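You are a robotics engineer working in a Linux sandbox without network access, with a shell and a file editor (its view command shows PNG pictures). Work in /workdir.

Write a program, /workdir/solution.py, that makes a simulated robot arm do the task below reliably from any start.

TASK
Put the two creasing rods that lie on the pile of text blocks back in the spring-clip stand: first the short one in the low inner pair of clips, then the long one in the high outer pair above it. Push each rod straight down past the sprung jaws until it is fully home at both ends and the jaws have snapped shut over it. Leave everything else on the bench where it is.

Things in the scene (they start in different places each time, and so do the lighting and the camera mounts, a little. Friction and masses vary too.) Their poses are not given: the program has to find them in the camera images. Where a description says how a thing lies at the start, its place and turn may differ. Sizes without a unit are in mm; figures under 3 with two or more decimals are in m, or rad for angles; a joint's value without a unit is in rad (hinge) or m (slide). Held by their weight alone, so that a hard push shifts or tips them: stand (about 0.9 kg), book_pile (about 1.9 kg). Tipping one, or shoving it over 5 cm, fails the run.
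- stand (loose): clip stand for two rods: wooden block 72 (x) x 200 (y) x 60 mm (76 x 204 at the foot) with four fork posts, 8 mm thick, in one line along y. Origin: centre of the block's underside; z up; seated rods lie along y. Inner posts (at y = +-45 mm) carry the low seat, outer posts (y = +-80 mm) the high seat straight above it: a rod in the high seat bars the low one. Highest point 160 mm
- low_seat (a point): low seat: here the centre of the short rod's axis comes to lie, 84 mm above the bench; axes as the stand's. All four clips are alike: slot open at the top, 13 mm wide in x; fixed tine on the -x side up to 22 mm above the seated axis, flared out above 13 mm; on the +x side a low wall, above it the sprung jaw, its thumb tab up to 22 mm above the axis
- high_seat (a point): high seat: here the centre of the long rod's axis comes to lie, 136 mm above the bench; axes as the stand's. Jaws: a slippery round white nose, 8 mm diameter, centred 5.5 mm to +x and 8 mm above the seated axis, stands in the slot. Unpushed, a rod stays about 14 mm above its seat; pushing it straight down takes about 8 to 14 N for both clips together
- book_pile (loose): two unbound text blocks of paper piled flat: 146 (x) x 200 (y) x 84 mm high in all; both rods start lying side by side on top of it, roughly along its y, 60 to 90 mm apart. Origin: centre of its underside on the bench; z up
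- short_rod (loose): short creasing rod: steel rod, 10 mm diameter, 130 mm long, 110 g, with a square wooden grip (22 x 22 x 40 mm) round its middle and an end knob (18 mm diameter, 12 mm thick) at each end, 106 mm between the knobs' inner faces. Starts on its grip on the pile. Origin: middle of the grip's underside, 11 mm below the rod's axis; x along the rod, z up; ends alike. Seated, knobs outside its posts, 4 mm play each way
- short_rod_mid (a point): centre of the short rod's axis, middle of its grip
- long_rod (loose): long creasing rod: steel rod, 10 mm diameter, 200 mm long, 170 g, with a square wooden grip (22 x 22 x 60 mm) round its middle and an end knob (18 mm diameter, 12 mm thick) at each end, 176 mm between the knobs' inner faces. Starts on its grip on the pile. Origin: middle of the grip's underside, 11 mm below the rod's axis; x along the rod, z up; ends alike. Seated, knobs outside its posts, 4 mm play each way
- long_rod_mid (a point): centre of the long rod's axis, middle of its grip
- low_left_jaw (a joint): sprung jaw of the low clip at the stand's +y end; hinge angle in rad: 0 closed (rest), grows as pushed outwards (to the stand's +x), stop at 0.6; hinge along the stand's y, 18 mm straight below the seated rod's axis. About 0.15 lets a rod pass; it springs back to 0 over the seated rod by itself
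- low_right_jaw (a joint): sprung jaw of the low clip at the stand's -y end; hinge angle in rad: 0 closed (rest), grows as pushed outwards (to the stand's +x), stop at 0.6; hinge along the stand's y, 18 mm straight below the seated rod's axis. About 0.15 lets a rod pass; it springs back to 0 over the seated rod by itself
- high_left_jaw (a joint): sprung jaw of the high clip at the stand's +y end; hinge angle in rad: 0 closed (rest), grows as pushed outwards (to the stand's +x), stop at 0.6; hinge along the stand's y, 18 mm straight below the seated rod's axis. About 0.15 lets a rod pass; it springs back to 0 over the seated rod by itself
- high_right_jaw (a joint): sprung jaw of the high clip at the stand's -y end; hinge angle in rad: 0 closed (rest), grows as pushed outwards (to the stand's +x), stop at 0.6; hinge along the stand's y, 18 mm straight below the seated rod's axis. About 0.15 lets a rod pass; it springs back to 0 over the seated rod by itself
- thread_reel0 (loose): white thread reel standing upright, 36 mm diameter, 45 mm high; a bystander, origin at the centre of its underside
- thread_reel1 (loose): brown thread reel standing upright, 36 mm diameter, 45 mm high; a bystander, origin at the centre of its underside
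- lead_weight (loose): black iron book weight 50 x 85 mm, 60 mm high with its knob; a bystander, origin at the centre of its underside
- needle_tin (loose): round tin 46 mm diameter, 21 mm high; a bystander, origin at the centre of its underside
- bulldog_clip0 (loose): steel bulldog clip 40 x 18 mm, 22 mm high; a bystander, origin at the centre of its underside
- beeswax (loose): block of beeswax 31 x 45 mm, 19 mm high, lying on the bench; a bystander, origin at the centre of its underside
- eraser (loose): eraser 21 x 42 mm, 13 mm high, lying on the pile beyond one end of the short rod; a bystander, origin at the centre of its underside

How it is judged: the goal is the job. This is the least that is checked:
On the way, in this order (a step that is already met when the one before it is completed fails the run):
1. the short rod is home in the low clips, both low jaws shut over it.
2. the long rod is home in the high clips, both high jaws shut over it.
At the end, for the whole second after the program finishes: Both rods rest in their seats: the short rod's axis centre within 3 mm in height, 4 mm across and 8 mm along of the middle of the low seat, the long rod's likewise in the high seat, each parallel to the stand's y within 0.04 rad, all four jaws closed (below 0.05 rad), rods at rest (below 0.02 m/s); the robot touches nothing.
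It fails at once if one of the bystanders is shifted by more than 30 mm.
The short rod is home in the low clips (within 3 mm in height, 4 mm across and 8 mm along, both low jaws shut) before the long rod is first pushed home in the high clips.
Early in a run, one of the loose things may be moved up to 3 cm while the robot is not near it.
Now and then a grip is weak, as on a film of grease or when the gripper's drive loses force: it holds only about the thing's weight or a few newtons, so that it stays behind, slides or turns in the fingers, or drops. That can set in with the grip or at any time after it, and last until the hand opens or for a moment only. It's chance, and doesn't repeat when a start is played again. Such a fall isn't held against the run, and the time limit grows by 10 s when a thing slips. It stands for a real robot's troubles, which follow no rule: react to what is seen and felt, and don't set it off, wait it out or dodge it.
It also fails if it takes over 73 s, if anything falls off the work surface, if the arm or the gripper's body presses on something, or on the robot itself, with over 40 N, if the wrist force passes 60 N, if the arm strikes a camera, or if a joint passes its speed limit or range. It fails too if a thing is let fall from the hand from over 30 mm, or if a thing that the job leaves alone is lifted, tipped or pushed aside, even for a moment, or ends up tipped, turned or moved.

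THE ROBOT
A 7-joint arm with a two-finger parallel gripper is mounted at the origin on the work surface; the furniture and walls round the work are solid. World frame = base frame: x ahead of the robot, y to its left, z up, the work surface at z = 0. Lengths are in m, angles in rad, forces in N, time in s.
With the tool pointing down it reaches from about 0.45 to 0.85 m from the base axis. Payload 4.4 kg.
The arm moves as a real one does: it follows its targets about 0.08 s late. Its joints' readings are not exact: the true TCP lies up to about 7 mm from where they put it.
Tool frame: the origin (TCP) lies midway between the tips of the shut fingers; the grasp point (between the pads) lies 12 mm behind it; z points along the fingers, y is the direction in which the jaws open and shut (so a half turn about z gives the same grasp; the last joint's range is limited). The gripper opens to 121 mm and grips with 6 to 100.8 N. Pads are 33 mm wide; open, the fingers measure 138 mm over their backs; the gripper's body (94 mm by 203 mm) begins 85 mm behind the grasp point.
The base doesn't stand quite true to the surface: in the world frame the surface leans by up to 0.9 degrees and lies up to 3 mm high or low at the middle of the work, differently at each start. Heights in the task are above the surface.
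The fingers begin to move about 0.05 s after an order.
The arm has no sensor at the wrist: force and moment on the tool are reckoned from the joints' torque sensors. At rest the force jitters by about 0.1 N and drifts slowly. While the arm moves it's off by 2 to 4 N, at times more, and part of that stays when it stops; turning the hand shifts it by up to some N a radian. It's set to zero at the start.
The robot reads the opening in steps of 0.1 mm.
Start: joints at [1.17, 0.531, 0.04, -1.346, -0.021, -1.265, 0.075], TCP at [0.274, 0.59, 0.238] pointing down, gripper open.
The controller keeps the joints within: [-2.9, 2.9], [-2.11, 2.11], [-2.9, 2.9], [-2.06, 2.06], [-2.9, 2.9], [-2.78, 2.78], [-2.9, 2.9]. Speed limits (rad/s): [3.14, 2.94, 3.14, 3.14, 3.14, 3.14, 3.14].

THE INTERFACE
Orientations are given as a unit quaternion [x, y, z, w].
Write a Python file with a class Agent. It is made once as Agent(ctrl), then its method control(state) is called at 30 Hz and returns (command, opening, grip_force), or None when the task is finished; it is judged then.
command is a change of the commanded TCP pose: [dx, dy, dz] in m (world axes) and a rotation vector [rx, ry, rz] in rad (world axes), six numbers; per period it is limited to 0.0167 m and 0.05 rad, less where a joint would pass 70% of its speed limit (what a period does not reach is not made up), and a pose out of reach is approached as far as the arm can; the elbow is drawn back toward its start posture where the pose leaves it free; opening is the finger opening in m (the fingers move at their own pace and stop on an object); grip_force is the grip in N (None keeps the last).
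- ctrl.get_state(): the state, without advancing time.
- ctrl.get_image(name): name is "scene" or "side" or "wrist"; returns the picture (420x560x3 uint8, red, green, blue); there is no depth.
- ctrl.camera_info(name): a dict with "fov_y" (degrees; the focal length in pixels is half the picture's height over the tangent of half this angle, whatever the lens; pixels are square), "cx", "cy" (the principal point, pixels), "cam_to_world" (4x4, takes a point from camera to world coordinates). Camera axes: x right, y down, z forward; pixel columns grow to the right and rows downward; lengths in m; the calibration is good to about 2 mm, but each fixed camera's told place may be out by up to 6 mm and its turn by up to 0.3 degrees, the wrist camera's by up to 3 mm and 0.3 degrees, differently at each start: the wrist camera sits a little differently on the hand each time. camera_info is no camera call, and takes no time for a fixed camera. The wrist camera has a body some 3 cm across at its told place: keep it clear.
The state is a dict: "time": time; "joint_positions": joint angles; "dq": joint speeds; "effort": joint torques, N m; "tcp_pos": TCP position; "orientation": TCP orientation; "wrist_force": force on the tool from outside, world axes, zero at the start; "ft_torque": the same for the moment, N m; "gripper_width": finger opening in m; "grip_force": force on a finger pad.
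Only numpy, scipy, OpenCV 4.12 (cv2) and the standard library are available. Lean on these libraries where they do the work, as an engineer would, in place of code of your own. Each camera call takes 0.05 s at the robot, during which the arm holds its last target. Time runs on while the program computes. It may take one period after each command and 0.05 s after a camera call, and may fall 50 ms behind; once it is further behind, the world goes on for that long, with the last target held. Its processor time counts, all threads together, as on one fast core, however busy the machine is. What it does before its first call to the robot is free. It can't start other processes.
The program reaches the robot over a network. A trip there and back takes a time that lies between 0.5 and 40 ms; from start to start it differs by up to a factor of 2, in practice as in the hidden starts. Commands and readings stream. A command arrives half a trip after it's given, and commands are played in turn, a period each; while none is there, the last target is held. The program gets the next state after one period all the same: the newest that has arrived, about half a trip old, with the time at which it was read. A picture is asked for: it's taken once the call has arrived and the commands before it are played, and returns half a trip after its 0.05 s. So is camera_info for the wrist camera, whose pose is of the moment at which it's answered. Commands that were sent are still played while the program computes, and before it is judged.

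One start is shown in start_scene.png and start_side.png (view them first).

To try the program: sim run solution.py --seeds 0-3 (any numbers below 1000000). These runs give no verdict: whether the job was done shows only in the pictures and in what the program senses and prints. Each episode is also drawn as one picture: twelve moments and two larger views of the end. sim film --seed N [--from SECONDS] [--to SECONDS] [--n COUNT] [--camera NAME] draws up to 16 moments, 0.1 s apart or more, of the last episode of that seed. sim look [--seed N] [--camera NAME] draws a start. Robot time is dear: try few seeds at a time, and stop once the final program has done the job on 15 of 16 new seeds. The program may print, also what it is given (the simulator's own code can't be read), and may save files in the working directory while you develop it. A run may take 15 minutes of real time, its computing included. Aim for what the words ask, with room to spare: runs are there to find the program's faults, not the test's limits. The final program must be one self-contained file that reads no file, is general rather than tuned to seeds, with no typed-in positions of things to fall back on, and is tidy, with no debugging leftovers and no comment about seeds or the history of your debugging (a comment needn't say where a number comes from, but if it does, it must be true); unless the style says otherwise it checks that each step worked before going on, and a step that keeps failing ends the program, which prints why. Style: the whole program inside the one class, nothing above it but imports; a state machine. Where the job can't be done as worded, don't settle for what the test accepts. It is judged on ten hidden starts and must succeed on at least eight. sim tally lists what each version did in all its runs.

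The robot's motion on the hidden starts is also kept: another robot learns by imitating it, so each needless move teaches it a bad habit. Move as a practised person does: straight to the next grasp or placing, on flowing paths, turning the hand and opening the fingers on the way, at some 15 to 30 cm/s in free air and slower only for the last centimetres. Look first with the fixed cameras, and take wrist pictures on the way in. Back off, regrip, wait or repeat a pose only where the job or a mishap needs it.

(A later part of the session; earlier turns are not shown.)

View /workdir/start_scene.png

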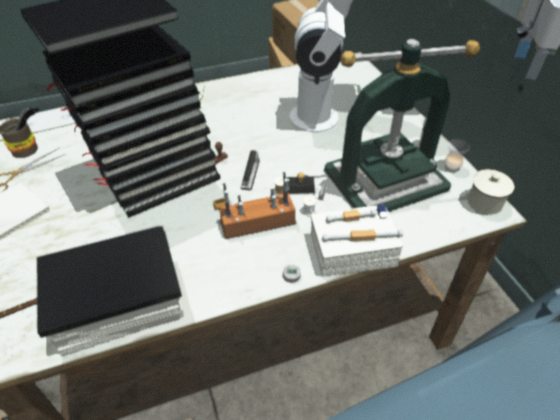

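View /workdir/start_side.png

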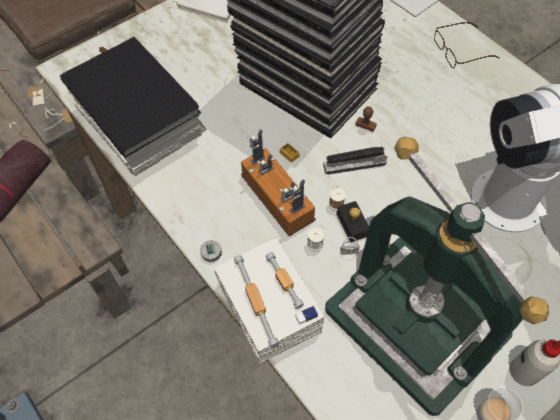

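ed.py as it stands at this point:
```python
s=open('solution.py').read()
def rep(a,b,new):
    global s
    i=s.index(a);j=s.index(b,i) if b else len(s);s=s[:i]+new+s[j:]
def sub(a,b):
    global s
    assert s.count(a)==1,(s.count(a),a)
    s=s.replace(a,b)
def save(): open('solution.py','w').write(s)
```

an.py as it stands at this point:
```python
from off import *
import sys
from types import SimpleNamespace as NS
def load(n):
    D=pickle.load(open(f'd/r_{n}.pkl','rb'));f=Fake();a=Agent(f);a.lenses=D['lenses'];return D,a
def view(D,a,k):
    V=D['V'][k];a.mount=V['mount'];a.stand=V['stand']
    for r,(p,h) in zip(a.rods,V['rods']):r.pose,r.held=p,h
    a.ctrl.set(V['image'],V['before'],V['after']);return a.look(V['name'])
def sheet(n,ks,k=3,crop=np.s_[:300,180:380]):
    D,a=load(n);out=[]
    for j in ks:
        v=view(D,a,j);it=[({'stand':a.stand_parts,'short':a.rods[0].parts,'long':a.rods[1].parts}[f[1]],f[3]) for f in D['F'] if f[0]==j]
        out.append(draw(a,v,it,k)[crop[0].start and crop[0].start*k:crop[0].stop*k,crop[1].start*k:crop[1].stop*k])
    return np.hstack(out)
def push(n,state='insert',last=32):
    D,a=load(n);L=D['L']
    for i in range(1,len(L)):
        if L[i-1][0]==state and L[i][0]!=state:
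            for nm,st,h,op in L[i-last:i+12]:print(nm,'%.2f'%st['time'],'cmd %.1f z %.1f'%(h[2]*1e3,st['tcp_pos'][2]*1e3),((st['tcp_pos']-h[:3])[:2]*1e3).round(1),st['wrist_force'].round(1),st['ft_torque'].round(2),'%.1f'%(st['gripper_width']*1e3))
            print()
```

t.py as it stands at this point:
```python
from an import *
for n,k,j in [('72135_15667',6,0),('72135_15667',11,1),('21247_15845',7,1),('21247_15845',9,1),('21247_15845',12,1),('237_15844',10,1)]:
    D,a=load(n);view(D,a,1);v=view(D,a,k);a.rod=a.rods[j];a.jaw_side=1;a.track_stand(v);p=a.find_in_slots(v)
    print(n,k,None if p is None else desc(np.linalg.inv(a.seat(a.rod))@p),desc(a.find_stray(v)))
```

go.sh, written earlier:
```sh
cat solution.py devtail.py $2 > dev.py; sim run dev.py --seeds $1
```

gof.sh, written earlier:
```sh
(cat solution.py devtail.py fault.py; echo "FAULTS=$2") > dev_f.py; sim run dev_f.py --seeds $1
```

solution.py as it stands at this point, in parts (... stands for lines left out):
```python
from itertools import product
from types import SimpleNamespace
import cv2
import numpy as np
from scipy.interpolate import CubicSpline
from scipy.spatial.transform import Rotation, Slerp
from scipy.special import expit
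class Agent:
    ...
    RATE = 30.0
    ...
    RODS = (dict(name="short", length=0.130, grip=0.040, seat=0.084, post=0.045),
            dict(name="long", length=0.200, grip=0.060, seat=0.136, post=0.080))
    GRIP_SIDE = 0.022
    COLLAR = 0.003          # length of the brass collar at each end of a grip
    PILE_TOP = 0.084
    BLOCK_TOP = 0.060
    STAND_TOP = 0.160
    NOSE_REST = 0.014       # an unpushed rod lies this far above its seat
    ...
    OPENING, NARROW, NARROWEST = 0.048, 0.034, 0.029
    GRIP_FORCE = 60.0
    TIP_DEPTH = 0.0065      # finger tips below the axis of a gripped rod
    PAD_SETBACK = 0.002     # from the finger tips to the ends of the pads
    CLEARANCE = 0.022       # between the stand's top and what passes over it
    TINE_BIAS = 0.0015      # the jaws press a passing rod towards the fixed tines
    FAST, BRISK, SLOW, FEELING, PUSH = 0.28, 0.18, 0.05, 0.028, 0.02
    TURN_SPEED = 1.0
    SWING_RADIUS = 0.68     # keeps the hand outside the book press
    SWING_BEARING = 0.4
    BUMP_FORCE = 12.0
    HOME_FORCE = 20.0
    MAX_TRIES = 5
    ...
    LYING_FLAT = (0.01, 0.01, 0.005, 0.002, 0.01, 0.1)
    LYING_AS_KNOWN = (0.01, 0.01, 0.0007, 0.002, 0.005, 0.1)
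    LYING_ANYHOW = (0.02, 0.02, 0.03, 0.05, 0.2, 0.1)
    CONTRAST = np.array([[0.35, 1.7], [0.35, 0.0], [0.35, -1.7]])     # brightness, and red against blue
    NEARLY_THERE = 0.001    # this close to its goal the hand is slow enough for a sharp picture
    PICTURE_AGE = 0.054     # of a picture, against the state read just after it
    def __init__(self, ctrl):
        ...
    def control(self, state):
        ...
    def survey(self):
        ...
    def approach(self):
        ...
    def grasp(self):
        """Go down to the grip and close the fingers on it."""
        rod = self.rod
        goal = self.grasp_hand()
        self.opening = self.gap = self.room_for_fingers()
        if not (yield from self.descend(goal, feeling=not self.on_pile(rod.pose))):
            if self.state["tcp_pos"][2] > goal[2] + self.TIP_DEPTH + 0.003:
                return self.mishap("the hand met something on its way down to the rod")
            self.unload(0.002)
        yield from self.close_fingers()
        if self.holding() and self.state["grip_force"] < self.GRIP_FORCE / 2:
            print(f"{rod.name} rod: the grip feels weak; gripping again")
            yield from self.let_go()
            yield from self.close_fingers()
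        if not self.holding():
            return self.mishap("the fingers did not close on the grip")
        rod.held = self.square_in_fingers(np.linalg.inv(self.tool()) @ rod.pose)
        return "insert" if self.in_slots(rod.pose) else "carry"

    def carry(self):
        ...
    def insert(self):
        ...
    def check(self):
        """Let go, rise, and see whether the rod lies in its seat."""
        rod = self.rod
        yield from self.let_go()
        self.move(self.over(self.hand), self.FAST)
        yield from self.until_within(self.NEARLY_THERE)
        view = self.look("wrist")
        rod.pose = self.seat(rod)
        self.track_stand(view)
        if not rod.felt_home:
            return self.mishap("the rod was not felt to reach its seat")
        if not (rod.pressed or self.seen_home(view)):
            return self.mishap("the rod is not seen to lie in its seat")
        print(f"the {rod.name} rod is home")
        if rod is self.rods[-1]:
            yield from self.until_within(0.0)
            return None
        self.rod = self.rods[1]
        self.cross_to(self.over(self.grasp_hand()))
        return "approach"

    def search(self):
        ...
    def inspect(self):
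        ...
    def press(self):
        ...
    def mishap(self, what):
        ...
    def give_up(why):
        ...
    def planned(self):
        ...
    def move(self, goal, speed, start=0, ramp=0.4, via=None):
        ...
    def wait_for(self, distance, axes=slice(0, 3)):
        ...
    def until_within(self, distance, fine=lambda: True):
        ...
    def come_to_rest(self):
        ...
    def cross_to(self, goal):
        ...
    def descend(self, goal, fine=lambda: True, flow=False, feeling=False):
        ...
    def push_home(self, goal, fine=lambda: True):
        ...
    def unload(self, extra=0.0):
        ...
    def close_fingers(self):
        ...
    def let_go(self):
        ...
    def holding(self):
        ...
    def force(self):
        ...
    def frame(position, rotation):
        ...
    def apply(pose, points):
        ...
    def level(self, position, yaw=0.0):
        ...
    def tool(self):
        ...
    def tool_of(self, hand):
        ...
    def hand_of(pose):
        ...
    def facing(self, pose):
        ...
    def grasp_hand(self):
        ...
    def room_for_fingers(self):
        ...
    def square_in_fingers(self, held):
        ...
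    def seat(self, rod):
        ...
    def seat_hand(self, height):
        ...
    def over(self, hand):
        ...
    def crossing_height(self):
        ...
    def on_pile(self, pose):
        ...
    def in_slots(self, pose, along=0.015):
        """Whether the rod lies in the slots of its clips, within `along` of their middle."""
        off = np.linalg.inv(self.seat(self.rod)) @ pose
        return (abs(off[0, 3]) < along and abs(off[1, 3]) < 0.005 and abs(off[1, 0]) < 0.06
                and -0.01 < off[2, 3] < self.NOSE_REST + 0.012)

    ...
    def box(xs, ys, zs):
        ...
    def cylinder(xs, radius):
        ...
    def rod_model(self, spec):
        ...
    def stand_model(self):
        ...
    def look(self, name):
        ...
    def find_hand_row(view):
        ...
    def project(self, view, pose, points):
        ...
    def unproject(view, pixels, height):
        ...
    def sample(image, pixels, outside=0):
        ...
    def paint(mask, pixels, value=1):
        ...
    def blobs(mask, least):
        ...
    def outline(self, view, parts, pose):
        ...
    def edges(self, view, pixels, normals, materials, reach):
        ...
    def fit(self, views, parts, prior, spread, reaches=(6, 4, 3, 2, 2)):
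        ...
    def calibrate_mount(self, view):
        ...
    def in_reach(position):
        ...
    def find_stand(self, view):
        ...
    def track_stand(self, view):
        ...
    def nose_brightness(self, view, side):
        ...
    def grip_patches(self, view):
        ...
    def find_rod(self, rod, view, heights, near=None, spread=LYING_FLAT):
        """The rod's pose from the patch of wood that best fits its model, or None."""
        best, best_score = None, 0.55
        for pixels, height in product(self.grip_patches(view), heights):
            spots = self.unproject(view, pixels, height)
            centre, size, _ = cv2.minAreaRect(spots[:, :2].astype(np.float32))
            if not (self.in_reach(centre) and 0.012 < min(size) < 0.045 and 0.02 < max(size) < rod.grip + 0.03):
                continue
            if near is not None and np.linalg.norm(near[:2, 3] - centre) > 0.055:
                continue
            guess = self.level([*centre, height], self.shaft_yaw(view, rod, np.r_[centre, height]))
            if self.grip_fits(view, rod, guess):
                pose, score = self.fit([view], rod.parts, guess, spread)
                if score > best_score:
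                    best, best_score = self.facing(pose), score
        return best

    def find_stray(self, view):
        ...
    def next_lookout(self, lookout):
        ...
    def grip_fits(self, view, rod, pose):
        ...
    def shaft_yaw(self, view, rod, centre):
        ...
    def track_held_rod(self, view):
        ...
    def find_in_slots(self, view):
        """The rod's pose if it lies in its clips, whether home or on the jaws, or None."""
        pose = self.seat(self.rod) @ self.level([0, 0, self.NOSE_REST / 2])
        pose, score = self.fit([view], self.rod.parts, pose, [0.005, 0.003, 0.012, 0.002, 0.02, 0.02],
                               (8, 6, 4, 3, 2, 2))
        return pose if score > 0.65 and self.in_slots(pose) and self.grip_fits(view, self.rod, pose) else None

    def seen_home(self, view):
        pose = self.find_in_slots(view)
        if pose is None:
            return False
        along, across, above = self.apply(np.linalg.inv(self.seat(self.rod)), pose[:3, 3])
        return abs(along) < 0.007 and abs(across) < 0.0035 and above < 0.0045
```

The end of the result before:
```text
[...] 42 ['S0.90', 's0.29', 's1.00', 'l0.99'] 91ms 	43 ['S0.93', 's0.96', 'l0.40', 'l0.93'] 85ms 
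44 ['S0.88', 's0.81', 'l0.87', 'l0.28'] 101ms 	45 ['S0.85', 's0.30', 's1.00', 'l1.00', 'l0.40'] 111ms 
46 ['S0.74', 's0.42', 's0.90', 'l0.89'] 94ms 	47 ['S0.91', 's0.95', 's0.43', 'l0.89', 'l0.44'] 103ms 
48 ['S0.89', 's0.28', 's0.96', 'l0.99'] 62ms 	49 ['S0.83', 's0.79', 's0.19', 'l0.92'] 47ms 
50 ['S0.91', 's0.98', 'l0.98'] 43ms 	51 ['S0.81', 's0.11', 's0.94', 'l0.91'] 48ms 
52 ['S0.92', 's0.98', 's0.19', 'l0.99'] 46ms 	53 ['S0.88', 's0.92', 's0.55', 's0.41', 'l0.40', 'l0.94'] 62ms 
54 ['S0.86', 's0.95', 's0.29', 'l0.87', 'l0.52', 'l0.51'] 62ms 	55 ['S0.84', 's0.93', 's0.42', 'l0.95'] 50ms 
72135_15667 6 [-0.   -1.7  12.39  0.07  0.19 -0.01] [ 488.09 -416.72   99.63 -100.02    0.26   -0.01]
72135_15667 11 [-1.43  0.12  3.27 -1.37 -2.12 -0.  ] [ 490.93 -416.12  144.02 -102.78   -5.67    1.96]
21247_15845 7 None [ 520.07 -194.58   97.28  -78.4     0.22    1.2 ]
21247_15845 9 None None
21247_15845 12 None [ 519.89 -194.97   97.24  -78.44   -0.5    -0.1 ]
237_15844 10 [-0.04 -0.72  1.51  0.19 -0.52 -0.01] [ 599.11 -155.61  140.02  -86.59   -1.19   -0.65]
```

```bash
cd /workdir; export OMP_NUM_THREADS=1; python3 - <<'E'
from ed import *
sub('[0.005, 0.003, 0.012, 0.002, 0.02, 0.02]','[0.005, 0.003, 0.012, 0.002, 0.05, 0.02]')
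sub('best, best_score = None, 0.55','best, best_score = None, 0.6')
save()
E
cat > t.py <<'E'
from an import *
import glob
for f in sorted(glob.glob('d/r_*')):
    D,a=load(f[4:-4]);view(D,a,1);j=0;print(f[4:-4],end=': ')
    for k,V in enumerate(D['V']):
        if V['name']=='wrist' and V['st'] in('check','search'):
            j=int(any(W['rods'][1][1] is not None for W in D['V'][:k]))
            v=view(D,a,k);a.rod=a.rods[j];a.jaw_side=1;a.track_stand(v);p=a.find_in_slots(v)
            print(k,'sl'[j],None if p is None else desc(np.linalg.inv(a.seat(a.rod))@p)[[2,4]].round(1),end=' | ')
    print()
E
python3 t.py
```

```text
21247_15845: 5 s [-1.3  0.4] | 7 s [16.6  2.5] | 8 s [-1.6 -0.1] | 9 s [-0.8 -0.1] | 12 s [-3.4  1.5] | 16 l [ 1.7 -0.3] | 
215035137: 5 s [-1.7 -0.1] | 9 l [ 0.6 -0.9] | 
215035285: 5 s [-1.1  0.2] | 9 l [-0.1 -1.8] | 
215272098: 5 s [ 1.5 -1.1] | 9 l [2.1 1. ] | 
215272162: 5 s [-0.8  0.8] | 9 l [1.6 0.1] | 
215272213: 5 s [0.6 1. ] | 9 l [ 0.3 -1.2] | 
215278415: 5 s [-1.8  0.5] | 9 l [-0.2  0.2] | 
215304988: 5 s [-1.8  1. ] | 6 s [ 0.5 -0.5] | 9 s None | 12 s [-0.3 -0.7] | 15 s None | 
237_15844: 5 s [-1.8 -0.1] | 9 l [ 0.6 -0.9] | 10 l [ 1.4 -0.8] | 11 l [ 0.8 -0.7] | 
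49864_15876: 5 s [ 0.4 -1.2] | 9 l [ 0.7 -0.1] | 
61788_15844: 5 s [-0.6 -0.4] | 9 l [-0.3  0.9] | 
72135_15667: 5 s [12.4 -0.1] | 6 s [12.3  0.3] | 7 s [1.8 0.7] | 11 l [ 4.1 -4.2] | 12 l [ 0.1 -0.2] | 
80910_15844: 5 s [-0.5  0.4] | 9 l [-1.1  0.4] | 
96711_15884: 5 s [ 0.6 -1. ] | 9 l [ 0.5 -0.7] |
```

```bash
cd /workdir; python3 - <<'E'
from ed import *
rep('        along, across, above = self.apply(np.linalg.inv(self.seat',None,'''        off = np.linalg.inv(self.seat(self.rod)) @ pose
        higher_end = off[2, 3] + abs(off[2, 0]) * self.rod.post
        return abs(off[0, 3]) < 0.007 and abs(off[1, 3]) < 0.0035 and higher_end < 0.0065
''')
save()
E
sh gof.sh 8 "[('carry',1,0.7,'drop')]" | grep -v ' v0';  sh gof.sh 22-24 "[('carry',0,1.05,'drop'),('carry',1,0.35,'drop')]" | grep -v ' v0'
```

```text
seed 8: ran (28.97 s, 0.11 s of it while the program computed)
  peaks (forces smoothed over 0.04 s; joint_speed as a share of its limit): {'wrist_N': 22.48, 'joint_speed': 0.18}
  printed:
    log 10168_16080
       mount [0.  0.5 0.7]
    0.00 survey w 121.2 gf 0.0
    0.23 approach w 121.2 gf 0.0
       v2 short [543.8, -448.7, 97.4, 64.9, -0.2, 0.0] 1.00
       v2 long [473.2, -418.3, 97.2, 64.0, -0.0, 0.0] 0.99
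    5.00 grasp w 48.0 gf 0.0
    6.73 carry w 21.7 gf 60.0
       v3 short held [0.4, -0.0, -6.1, 0.0, -0.2] -> [1.2, -0.0, -6.6, 0.1, -0.2] 1.00
       v3 stand [617.4, -21.0, -4.7, -86.8, 0.0, -0.0] 0.88
       v4 short held [1.2, -0.0, -6.6, 0.1, -0.2] -> [0.5, 0.1, -4.7, 0.1, -0.3] 0.94
       v4 stand [615.6, -23.2, -2.1, -86.7, 0.0, -0.0] 0.99
    9.10 insert w 21.7 gf 60.0
       pushed to 1.2 True lateral N,mm [3.  0.5]
    11.27 check w 21.7 gf 60.0
       v5 stand [615.8, -22.7, 1.2, -86.6, 0.0, -0.0] 0.99
       v5 short off [0.3, -1.4, -0.7, -0.1, -0.0, 0.0] 0.91
    the short rod is home
    12.10 approach w 48.0 gf 0.0
       v6 long [473.5, -418.4, 97.9, 63.9, 0.0, -0.0] 0.95
    14.03 grasp w 48.0 gf 0.0
    15.57 carry w 21.7 gf 60.0
       FAULT drop [ 0.479 -0.403  0.185]
    long rod: the rod slipped out of the fingers; trying again
    16.63 search w 15.7 gf 0.0
       v7 long [492.4, -357.7, 96.0, 69.3, -1.6, 2.6] 0.96
       v7 long [493.3, -358.9, 115.1, 69.3, -9.0, 2.9] 0.60
    17.50 approach w 48.0 gf 0.0
       v8 long [492.8, -357.8, 97.8, 69.6, 0.0, -0.0] 0.98
    18.32 grasp w 48.0 gf 0.0
    19.85 carry w 21.7 gf 60.0
    long rod: the rod slipped out of the fingers; trying again
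    20.18 search w 16.8 gf 0.0
       v9 long [490.9, -357.4, 98.4, 69.5, -0.0, 1.3] 0.95
       v9 long [490.7, -358.8, 106.5, 69.6, 1.3, 0.8] 0.80
    21.12 approach w 48.0 gf 0.0
       v10 long [490.9, -357.5, 98.0, 69.5, 0.0, 0.0] 0.96
    21.45 grasp w 48.0 gf 0.0
    22.98 carry w 21.7 gf 60.0
       v11 long held [0.4, 0.0, -5.8, 0.0, -0.1] -> [0.6, 0.0, -6.7, 0.0, -0.1] 0.87
       v11 stand [615.8, -23.0, 1.2, -86.7, 0.0, -0.0] 0.99
    25.02 insert w 21.7 gf 60.0
       pushed to 1.5 True lateral N,mm [4.5 0.5]
    26.85 check w 21.7 gf 60.0
       v12 stand [615.8, -22.6, 1.4, -86.7, 0.1, -0.0] 0.99
       v12 long off [-0.3, -1.0, 0.4, -0.1, 0.1, 0.0] 0.85
    the long rod is home
seed 8 drawn, picture: /workdir/pics/film_20_8.png
1 run
seed 22: ran (31.87 s, 0.16 s of it while the program computed)
  peaks (forces smoothed over 0.04 s; joint_speed as a share of its limit): {'wrist_N': 26.26, 'joint_speed': 0.23}
  printed:
    log 98604_16139
       mount [ 0.  -0.7 -1.1]
    0.00 survey w 121.2 gf 0.0
    0.27 approach w 121.2 gf 0.0
       v2 short [634.0, -153.5, 94.7, 90.5, 0.0, 0.0] 0.99
       v2 long [558.7, -143.6, 94.6, 85.4, 0.0, 0.0] 0.67
    3.87 grasp w 48.0 gf 0.0
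    5.52 carry w 21.7 gf 60.0
       FAULT drop [ 0.58  -0.231  0.183]
    short rod: the rod slipped out of the fingers; trying again
    6.92 search w 17.0 gf 0.0
       v3 stand [472.9, -436.3, 2.6, -78.0, -0.0, 0.1] 0.99
       v3 short [492.3, -297.6, 10.1, 106.0, 0.7, 0.7] 0.96
       v3 short [492.8, -298.7, 14.0, 104.4, 0.7, -1.7] 0.78
    7.78 inspect w 48.0 gf 0.0
       v4 short [492.9, -298.3, 12.6, 105.8, 0.7, -0.6] 0.97
       v4 short [492.6, -298.3, 12.3, -74.1, -1.0, -0.6] 0.97
    9.48 grasp w 48.0 gf 0.0
    14.16 carry w 21.7 gf 60.0
       v5 short held [0.2, 0.0, -6.4, 0.0, 1.0] -> [-0.0, 0.1, -6.8, -0.0, 1.0] 0.99
       v5 stand [472.2, -436.2, 2.1, -78.1, -0.1, 0.1] 0.99
    15.72 insert w 21.7 gf 60.0
       pushed to 0.6 True lateral N,mm [4.5 1.5]
    18.01 check w 21.7 gf 60.0
       v6 stand [472.7, -436.4, 2.3, -78.3, -0.1, 0.1] 0.99
       v6 short off [1.7, -0.4, 0.4, 0.5, -0.6, 0.0] 0.89
    the short rod is home
    18.88 approach w 34.1 gf 0.0
       v7 long [558.1, -139.6, 94.9, 87.4, -0.0, -0.0] 0.97
    20.43 grasp w 34.1 gf 0.0
    21.97 carry w 21.7 gf 60.0
       FAULT drop [ 0.557 -0.139  0.112]
    long rod: the rod slipped out of the fingers; trying again
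    22.67 search w 17.0 gf 0.0
       v8 stand [474.7, -435.4, 0.8, -78.3, -0.1, 0.0] 0.96
       v8 long [551.2, -138.8, 96.0, 87.1, 1.1, 0.1] 0.98
    23.53 approach w 48.0 gf 0.0
       v9 long [551.3, -139.6, 95.5, 87.1, -0.0, -0.0] 0.99
    24.20 grasp w 48.0 gf 0.0
    25.74 carry w 21.7 gf 60.0
       v10 long held [-0.2, 0.0, -6.0, 0.0, -0.1] -> [-1.2, 0.0, -7.1, -0.2, -0.1] 0.95
       v10 stand [473.0, -435.9, 1.8, -78.3, -0.1, 0.0] 0.98
    27.61 insert w 21.7 gf 56.1
       pushed to -2.6 True lateral N,mm [4.8 0.5]
    29.73 check w 21.8 gf 60.0
       v11 stand [472.7, -436.3, 1.8, -78.4, -0.1, 0.0] 0.99
       v11 long off [0.3, -0.5, 0.2, 0.0, -0.7, 0.0] 0.90
    the long rod is home
seed 23: ran (19.74 s, 0.59 s of it while the program computed)
  peaks (forces smoothed over 0.04 s; joint_speed as a share of its limit): {'wrist_N': 22.73, 'joint_speed': 0.24}
  printed:
    log 34956_16139
       mount [ 0.  -0.8  2.7]
    0.00 survey w 121.2 gf 0.0
    0.24 approach w 121.2 gf 0.0
       v2 short [566.1, -161.4, 100.2, 94.8, 0.0, 0.0] 0.99
       v2 long [638.5, -153.4, 100.2, 98.1, 0.0, -0.0] 0.94
    3.91 grasp w 48.0 gf 0.0
    5.54 carry w 21.7 gf 59.9
       FAULT drop [ 0.518 -0.254  0.183]
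       v3 short held [0.4, 0.0, -5.9, 0.0, -0.0] -> [1.3, -0.5, -1.2, -0.1, -0.0] 0.24
       v3 stand [474.6, -391.8, 5.7, -86.2, 0.1, 0.1] 0.98
    short rod: the rod slipped out of the fingers; trying again
    6.91 search w 26.0 gf 0.0
       v4 stand [473.6, -393.3, 5.8, -85.8, 0.0, 0.1] 0.82
       v4 short [492.7, -289.4, 25.2, 95.7, -4.3, 3.2] 0.62
       v4 short [491.8, -307.5, 67.1, 96.2, -10.1, -0.4] 0.93
       v4 short [491.7, -311.4, 76.1, 95.6, -1.2, 0.3] 0.90
       v4 short [490.3, -328.6, 126.2, 96.5, -6.0, 1.2] 0.55
    7.67 inspect w 48.0 gf 0.0
       v5 short [491.1, -308.4, 67.2, 95.4, -3.6, -0.5] 0.95
       v5 short [491.7, -311.7, 76.6, -84.4, -0.3, 1.1] 0.94
    8.90 grasp w 48.0 gf 0.0
    short rod: the hand met something on its way down to the rod; trying again
    10.07 search w 34.1 gf 9.0
       v6 stand [473.9, -393.0, 6.2, -85.8, 0.0, 0.2] 0.99
       v6 short [491.7, -311.7, 76.9, 95.5, 0.9, -1.1] 0.97
       v6 short [491.7, -311.7, 76.8, 95.5, 0.8, -1.0] 0.97
    10.77 inspect w 48.0 gf 0.0
       v7 short [491.8, -311.6, 76.4, 95.5, 0.1, -1.6] 0.96
       v7 short [491.7, -311.6, 76.7, -84.5, -0.6, 5.1] 0.96
    11.63 grasp w 48.0 gf 0.0
    short rod: the hand met something on its way down to the rod; trying again
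    12.80 search w 29.0 gf 8.8
       v8 stand [473.9, -393.0, 6.1, -85.8, 0.0, 0.3] 0.99
       v8 short [491.7, -311.4, 76.0, 95.7, 0.7, 0.2] 0.98
       v8 short [491.7, -311.4, 75.9, 95.6, 0.5, 0.9] 0.97
    13.50 inspect w 48.0 gf 0.0
       v9 short [491.7, -311.6, 76.6, 95.5, 0.8, 0.7] 0.97
       v9 short [491.7, -311.5, 76.3, -84.4, -0.7, -0.8] 0.97
    14.40 grasp w 48.0 gf 0.0
    short rod: the hand met something on its way down to the rod; trying again
    15.63 search w 29.0 gf 8.7
       v10 stand [473.9, -393.0, 6.1, -85.8, 0.0, 0.4] 0.99
       v10 short [491.8, -311.3, 75.2, 95.5, 0.1, 0.1] 0.98
       v10 short [491.8, -311.3, 74.5, 95.5, -0.6, 3.7] 0.98
    16.33 inspect w 48.0 gf 0.0
       v11 short [491.7, -311.6, 76.7, 95.5, 0.8, 0.7] 0.96
       v11 short [491.7, -311.5, 76.0, -84.5, -0.5, -0.6] 0.97
    17.20 grasp w 48.0 gf 0.0
    giving up: short rod, try 5: the hand met something on its way down to the rod
seed 24: ran (21.37 s, 0.35 s of it while the program computed)
  peaks (forces smoothed over 0.04 s; joint_speed as a share of its limit): {'wrist_N': 29.75, 'joint_speed': 0.34}
  printed:
    log 58434_16139
       mount [ 0.   2.2 -1.1]
    0.00 survey w 121.2 gf 0.0
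    0.23 approach w 121.2 gf 0.0
       v2 short [534.7, -350.9, 99.7, 83.2, -0.2, -0.0] 0.94
       v2 long [606.6, -352.1, 100.2, 75.7, -0.0, -0.0] 0.78
    4.59 grasp w 48.0 gf 0.0
    6.09 carry w 21.7 gf 59.9
       FAULT drop [ 0.568 -0.25   0.181]
       v3 short held [0.0, 0.0, -6.7, 0.0, -0.2] -> [1.3, -0.3, -2.2, -0.1, -0.2] 0.15
       v3 stand [614.1, -111.0, 8.9, -89.9, 0.0, -0.0] 0.93
    short rod: the rod slipped out of the fingers; trying again
    7.42 search w 24.0 gf 0.0
       v4 short [589.1, -187.8, 63.4, 86.2, -0.5, 1.8] 0.81
    8.36 inspect w 48.0 gf 0.0
       v5 short [590.2, -190.4, 84.3, 87.0, 9.5, 2.0] 0.95
       v5 short [590.3, -190.4, 85.8, -93.1, -10.1, -1.8] 0.96
    9.54 grasp w 48.0 gf 0.0
    short rod: the hand met something on its way down to the rod; trying again
    11.34 search w 33.9 gf 8.1
       v6 stand [615.4, -111.6, 7.9, -90.4, 0.0, -0.0] 0.88
       v6 short [588.6, -185.1, 68.4, 88.4, 4.1, 5.0] 0.96
       v6 short [588.5, -189.4, 85.0, 88.3, 9.6, 5.9] 0.99
    12.11 inspect w 48.0 gf 0.0
       v7 short [588.4, -189.3, 87.2, 88.3, 9.6, 3.8] 0.92
       v7 short [588.5, -189.2, 85.2, -91.7, -9.8, -5.8] 0.95
    13.09 grasp w 48.0 gf 0.0
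    short rod: the hand met something on its way down to the rod; trying again
    14.32 search w 29.0 gf 6.2
       v8 stand [612.7, -111.4, 7.1, -91.9, -0.0, -0.0] 0.82
       v8 short [584.8, -189.0, 85.2, 90.4, 9.8, -0.4] 0.98
       v8 short [584.8, -188.9, 85.9, 90.4, 9.4, -0.6] 0.91
    15.09 inspect w 48.0 gf 0.0
       v9 short [584.8, -188.3, 86.6, 90.2, 9.8, -1.5] 0.97
       v9 short [584.8, -188.5, 84.7, -89.7, -9.7, 2.2] 0.97
    16.10 grasp w 48.0 gf 0.0
    short rod: the hand met something on its way down to the rod; trying again
    17.90 search w 29.0 gf 13.6
       v10 stand [612.3, -119.6, 6.2, -90.4, 0.0, -0.0] 1.00
       v10 short [553.8, -175.1, 20.1, 108.4, -10.7, -3.3] 0.96
       v10 short [554.1, -176.7, 25.2, 107.2, -3.8, -4.5] 0.96
       v10 short [557.9, -186.0, 74.4, 108.3, -2.5, -0.0] 0.79
    18.67 inspect w 48.0 gf 0.0
    giving up: short rod, try 5: the rod is not where it was seen
seed 22 drawn, picture: /workdir/pics/film_23_22.png
seed 23 drawn, picture: /workdir/pics/film_23_23.png
seed 24 drawn, picture: /workdir/pics/film_23_24.png
3 run
```

```bash
cd /workdir; python3 -c "
from an import *
z=lambda im:cv2.resize(im[40:300,150:420,::-1],None,fx=2.4,fy=2.4,interpolation=cv2.INTER_CUBIC)
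A=load('34956_16139')[0]['V'];B=load('58434_16139')[0]['V']
cv2.imwrite('d/m.png',np.vstack([np.hstack([z(A[k]['image']) for k in (4,5,7)]),np.hstack([z(B[k]['image']) for k in (4,5,10)])]))
import glob
for f in glob.glob('d/r_*_161[0-9][0-9]*')+glob.glob('d/r_10168_16080*'):
    D,a=load(f[4:-4]);print(f,[('%.2f'%st['time'],round(st['grip_force'])) for nm,st,h,op in D['L'] if nm in('carry','insert') and 0<st['grip_force']<58][:20])
"
```

View /workdir/d/m.png

```text
d/r_58434_16139.pkl []
d/r_34956_16139.pkl []
d/r_98604_16139.pkl [('25.84', 57), ('25.88', 56), ('25.91', 56), ('25.94', 56), ('25.98', 56), ('26.01', 56), ('26.04', 56), ('26.07', 56), ('26.11', 56), ('26.14', 56), ('26.18', 56), ('26.21', 56), ('26.24', 56), ('26.27', 56), ('26.31', 56), ('26.34', 56), ('26.38', 56), ('26.41', 56), ('26.44', 56), ('26.48', 56)]
d/r_10168_16080.pkl [('19.92', 45), ('19.95', 14), ('19.98', 8), ('20.02', 7), ('20.05', 6), ('20.08', 6), ('20.12', 6), ('20.15', 6)]
```

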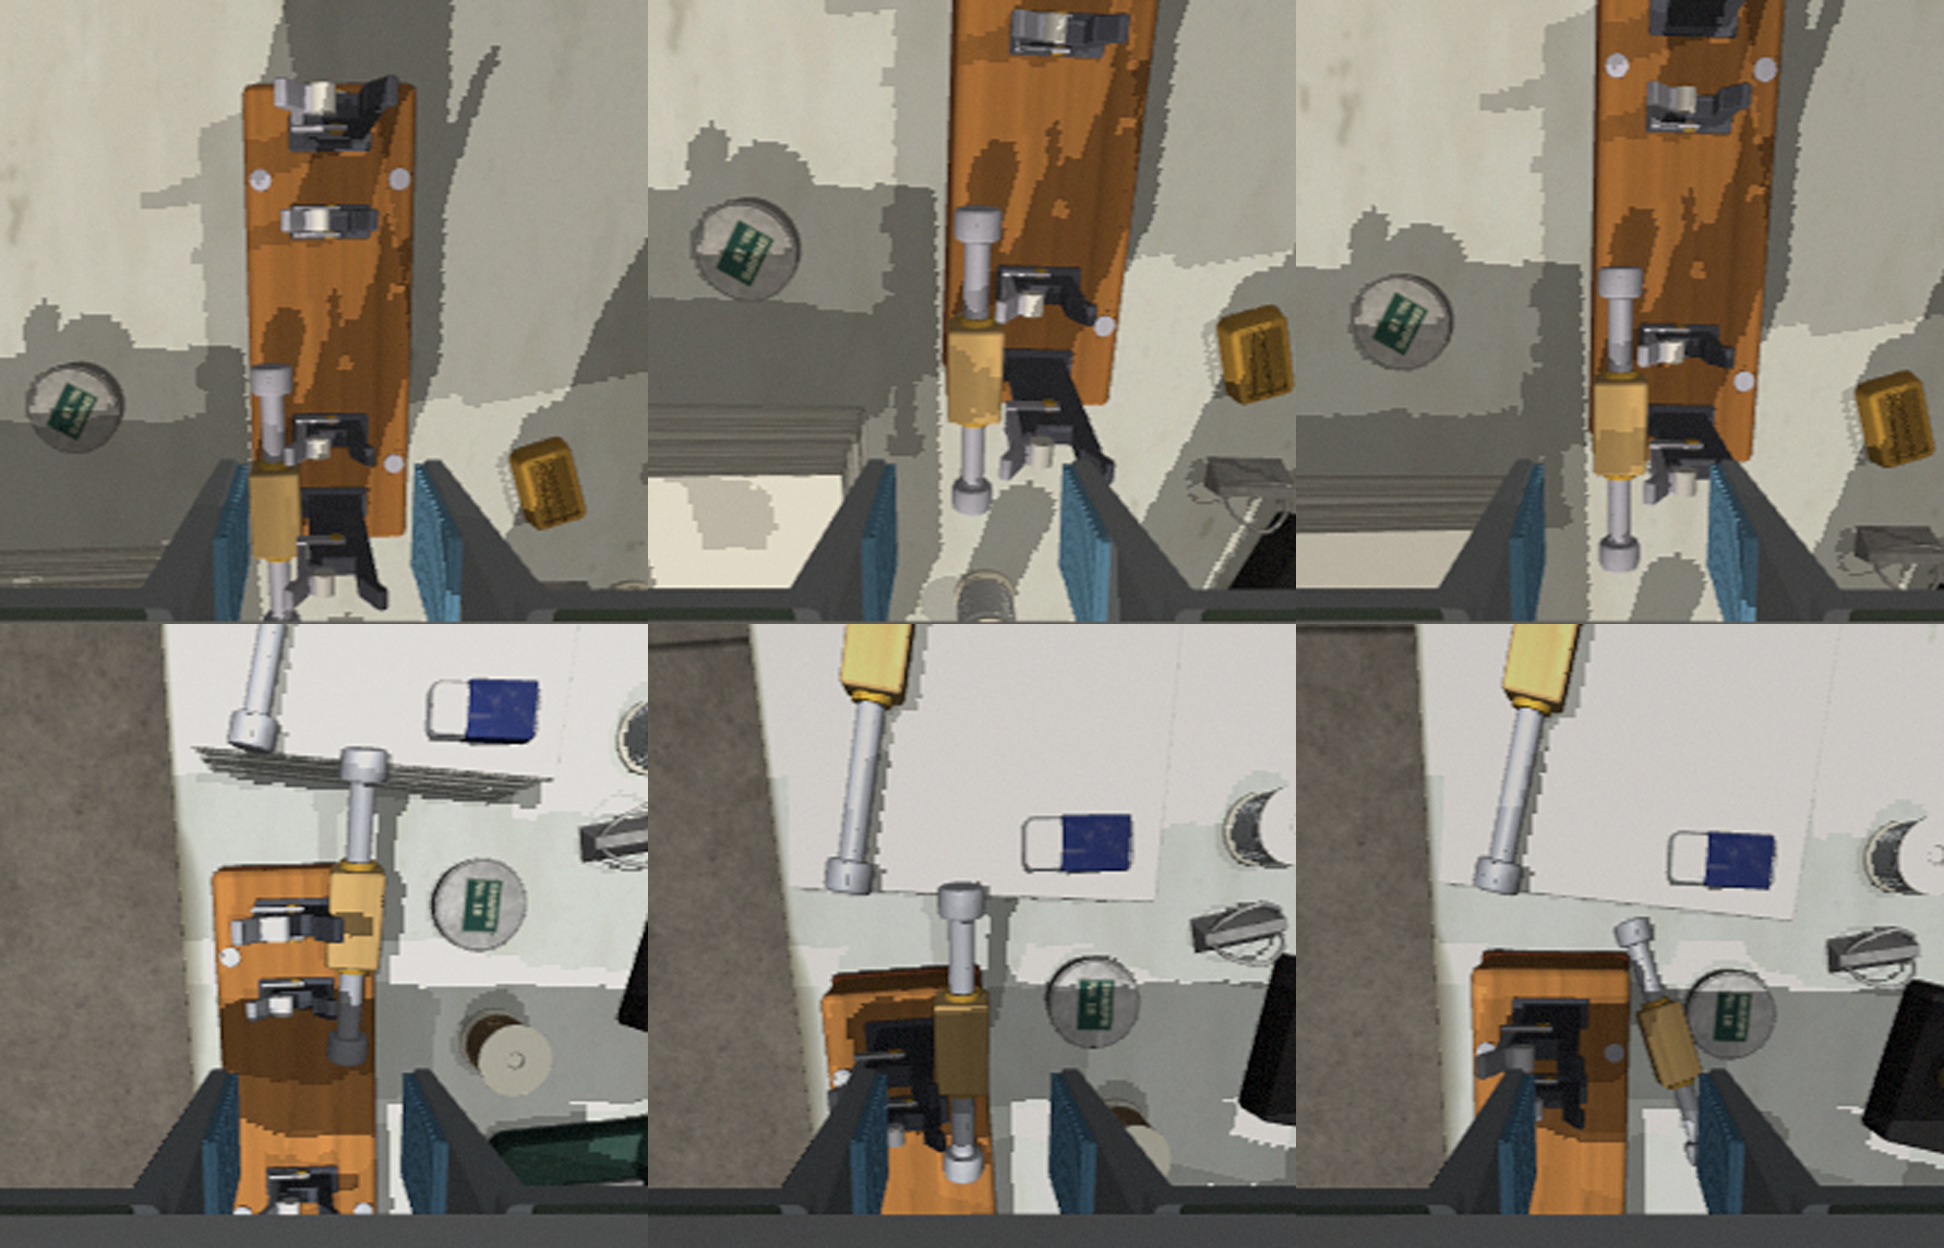

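```bash
cd /workdir; python3 - <<'E'
from ed import *
sub('''                return self.mishap("the hand met something on its way down to the rod")
''','''                if self.gap <= self.NARROWEST and rod.tries:
                    return self.give_up(f"there is no room for the fingers beside the {rod.name} rod")
                return self.mishap("the hand met something on its way down to the rod")
''')
sub('''        self.rod = self.rods[1]
''','''        self.rod = self.rods[1]
        self.opening = self.OPENING
''')
save()
E
sh go.sh 25-26 | grep -v ' v0' | tee o.txt; cat > sp.py <<'E'
from an import *
im=np.full((900,1900,3),255,np.uint8)
for r,n in enumerate(sys.argv[1:]):
    L=load(n)[0]['L'];t=np.array([l[1]['time'] for l in L]);p=np.array([l[1]['tcp_pos'] for l in L]);v=np.diff(p,axis=0)/np.diff(t)[:,None]
    y0=430+450*r
    for s in (0,.1,.2,.3):cv2.line(im,(0,int(y0-s*1200)),(1900,int(y0-s*1200)),(220,220,220))
    for val,c in [(np.linalg.norm(v,axis=1),(0,0,0)),(abs(v[:,2]),(0,0,255)),(p[1:,2],(255,0,0))]:
        cv2.polylines(im,[np.c_[t[1:]*98,y0-val*1200].astype(np.int32)],False,c,1)
    for i in range(1,len(L)):
        if L[i][0]!=L[i-1][0]:cv2.putText(im,L[i][0],(int(t[i]*98),y0-400),0,.5,(0,120,0))
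cv2.imwrite('d/m.png',im)
E
python3 sp.py $(grep 'log ' o.txt | awk '{print $2}')
```

View /workdir/d/m.png

```text
seed 25: ran (19.72 s, 0.06 s of it while the program computed)
  peaks (forces smoothed over 0.04 s; joint_speed as a share of its limit): {'wrist_N': 25.19, 'joint_speed': 0.18}
  printed:
    log 97469_16229
       mount [ 0.   1.7 -0.1]
    0.00 survey w 121.2 gf 0.0
    0.27 approach w 121.2 gf 0.0
       v2 short [632.9, -143.7, 96.7, 101.4, 0.3, 0.0] 1.00
    3.80 grasp w 48.0 gf 0.0
    5.35 carry w 21.7 gf 60.0
       v3 short held [0.1, 0.0, -6.2, 0.0, 0.2] -> [0.6, -0.0, -6.1, -0.1, 0.2] 0.99
       v3 stand [433.1, -436.7, 5.3, -80.6, -0.0, -0.0] 0.99
       v4 short held [0.6, -0.0, -6.1, -0.1, 0.2] -> [0.4, -0.1, -5.9, -0.1, 0.2] 0.96
       v4 stand [432.7, -435.8, 4.2, -80.5, -0.1, 0.0] 0.99
    7.53 insert w 21.7 gf 60.0
       pushed to 0.1 True lateral N,mm [2.1 1. ]
    9.81 check w 21.7 gf 60.0
       v5 stand [433.3, -436.2, 4.6, -80.6, -0.2, 0.0] 0.99
       v5 short off [1.0, -0.2, -0.4, 0.1, -0.9, 0.0] 0.89
    the short rod is home
    10.68 approach w 48.0 gf 0.0
       v6 long [560.3, -165.4, 96.9, 104.2, 0.0, 0.0] 1.00
    12.22 grasp w 48.0 gf 0.0
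    13.80 carry w 21.7 gf 60.0
       v7 long held [0.1, -0.0, -6.0, 0.0, -0.0] -> [-0.6, 0.0, -7.9, -0.1, -0.0] 0.84
       v7 stand [433.8, -435.8, 5.0, -80.5, -0.2, 0.0] 0.99
    15.67 insert w 21.7 gf 60.0
       pushed to 1.4 True lateral N,mm [2.8 1.1]
    17.58 check w 21.7 gf 60.0
       v8 stand [434.0, -436.0, 4.7, -80.5, -0.2, 0.0] 0.99
       v8 long off [0.8, -0.0, 0.3, 0.1, -0.4, 0.0] 0.86
    the long rod is home
seed 26: ran (18.74 s)
  peaks (forces smoothed over 0.04 s; joint_speed as a share of its limit): {'wrist_N': 27.13, 'joint_speed': 0.25}
  printed:
    log 40853_16229
       mount [0.  0.6 0.8]
    0.00 survey w 121.2 gf 0.0
    0.20 approach w 121.2 gf 0.0
       v2 short [571.0, -151.9, 92.7, 83.8, 0.0, -0.0] 0.97
       v2 long [650.8, -167.6, 92.8, 82.1, 0.1, 0.0] 0.95
    3.80 grasp w 48.0 gf 0.0
    5.34 carry w 21.8 gf 60.0
       v3 short held [0.1, 0.0, -6.2, 0.0, -0.0] -> [1.1, 0.1, -8.7, 0.2, -0.0] 1.00
       v3 stand [456.6, -329.9, 0.8, -81.2, 0.0, -0.2] 0.85
       v4 short held [1.1, 0.1, -8.7, 0.2, -0.0] -> [1.1, 0.1, -8.6, 0.2, -0.0] 0.98
       v4 stand [457.0, -329.6, 0.2, -81.1, -0.0, -0.2] 0.99
    6.98 insert w 21.8 gf 60.0
       pushed to 0.7 True lateral N,mm [5.8 0.9]
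    9.16 check w 21.8 gf 60.0
       v5 stand [458.2, -329.5, 1.0, -81.2, -0.1, -0.1] 0.99
       v5 short off [-0.3, -0.7, -0.7, 0.0, -0.6, -0.0] 0.91
    the short rod is home
    10.03 approach w 48.0 gf 0.0
       v6 long [650.2, -168.0, 93.4, 82.0, 0.0, 0.0] 0.93
    11.40 grasp w 48.0 gf 0.0
    12.98 carry w 21.8 gf 60.0
       v7 long held [0.0, 0.0, -6.3, 0.0, -0.0] -> [0.7, 0.2, -5.9, 0.1, -0.0] 0.99
       v7 stand [458.0, -329.8, 0.8, -81.1, -0.1, -0.1] 0.99
    14.65 insert w 21.7 gf 60.0
       pushed to 0.1 True lateral N,mm [4.7 1.6]
    16.60 check w 21.7 gf 60.0
       v8 stand [459.2, -329.4, 1.8, -81.5, -0.1, -0.1] 0.99
       v8 long off [1.6, -0.7, 0.1, 0.3, -1.1, -0.0] 0.92
    the long rod is home
seed 25 drawn, picture: /workdir/pics/film_25_25.png
seed 26 drawn, picture: /workdir/pics/film_25_26.png
2 run
```

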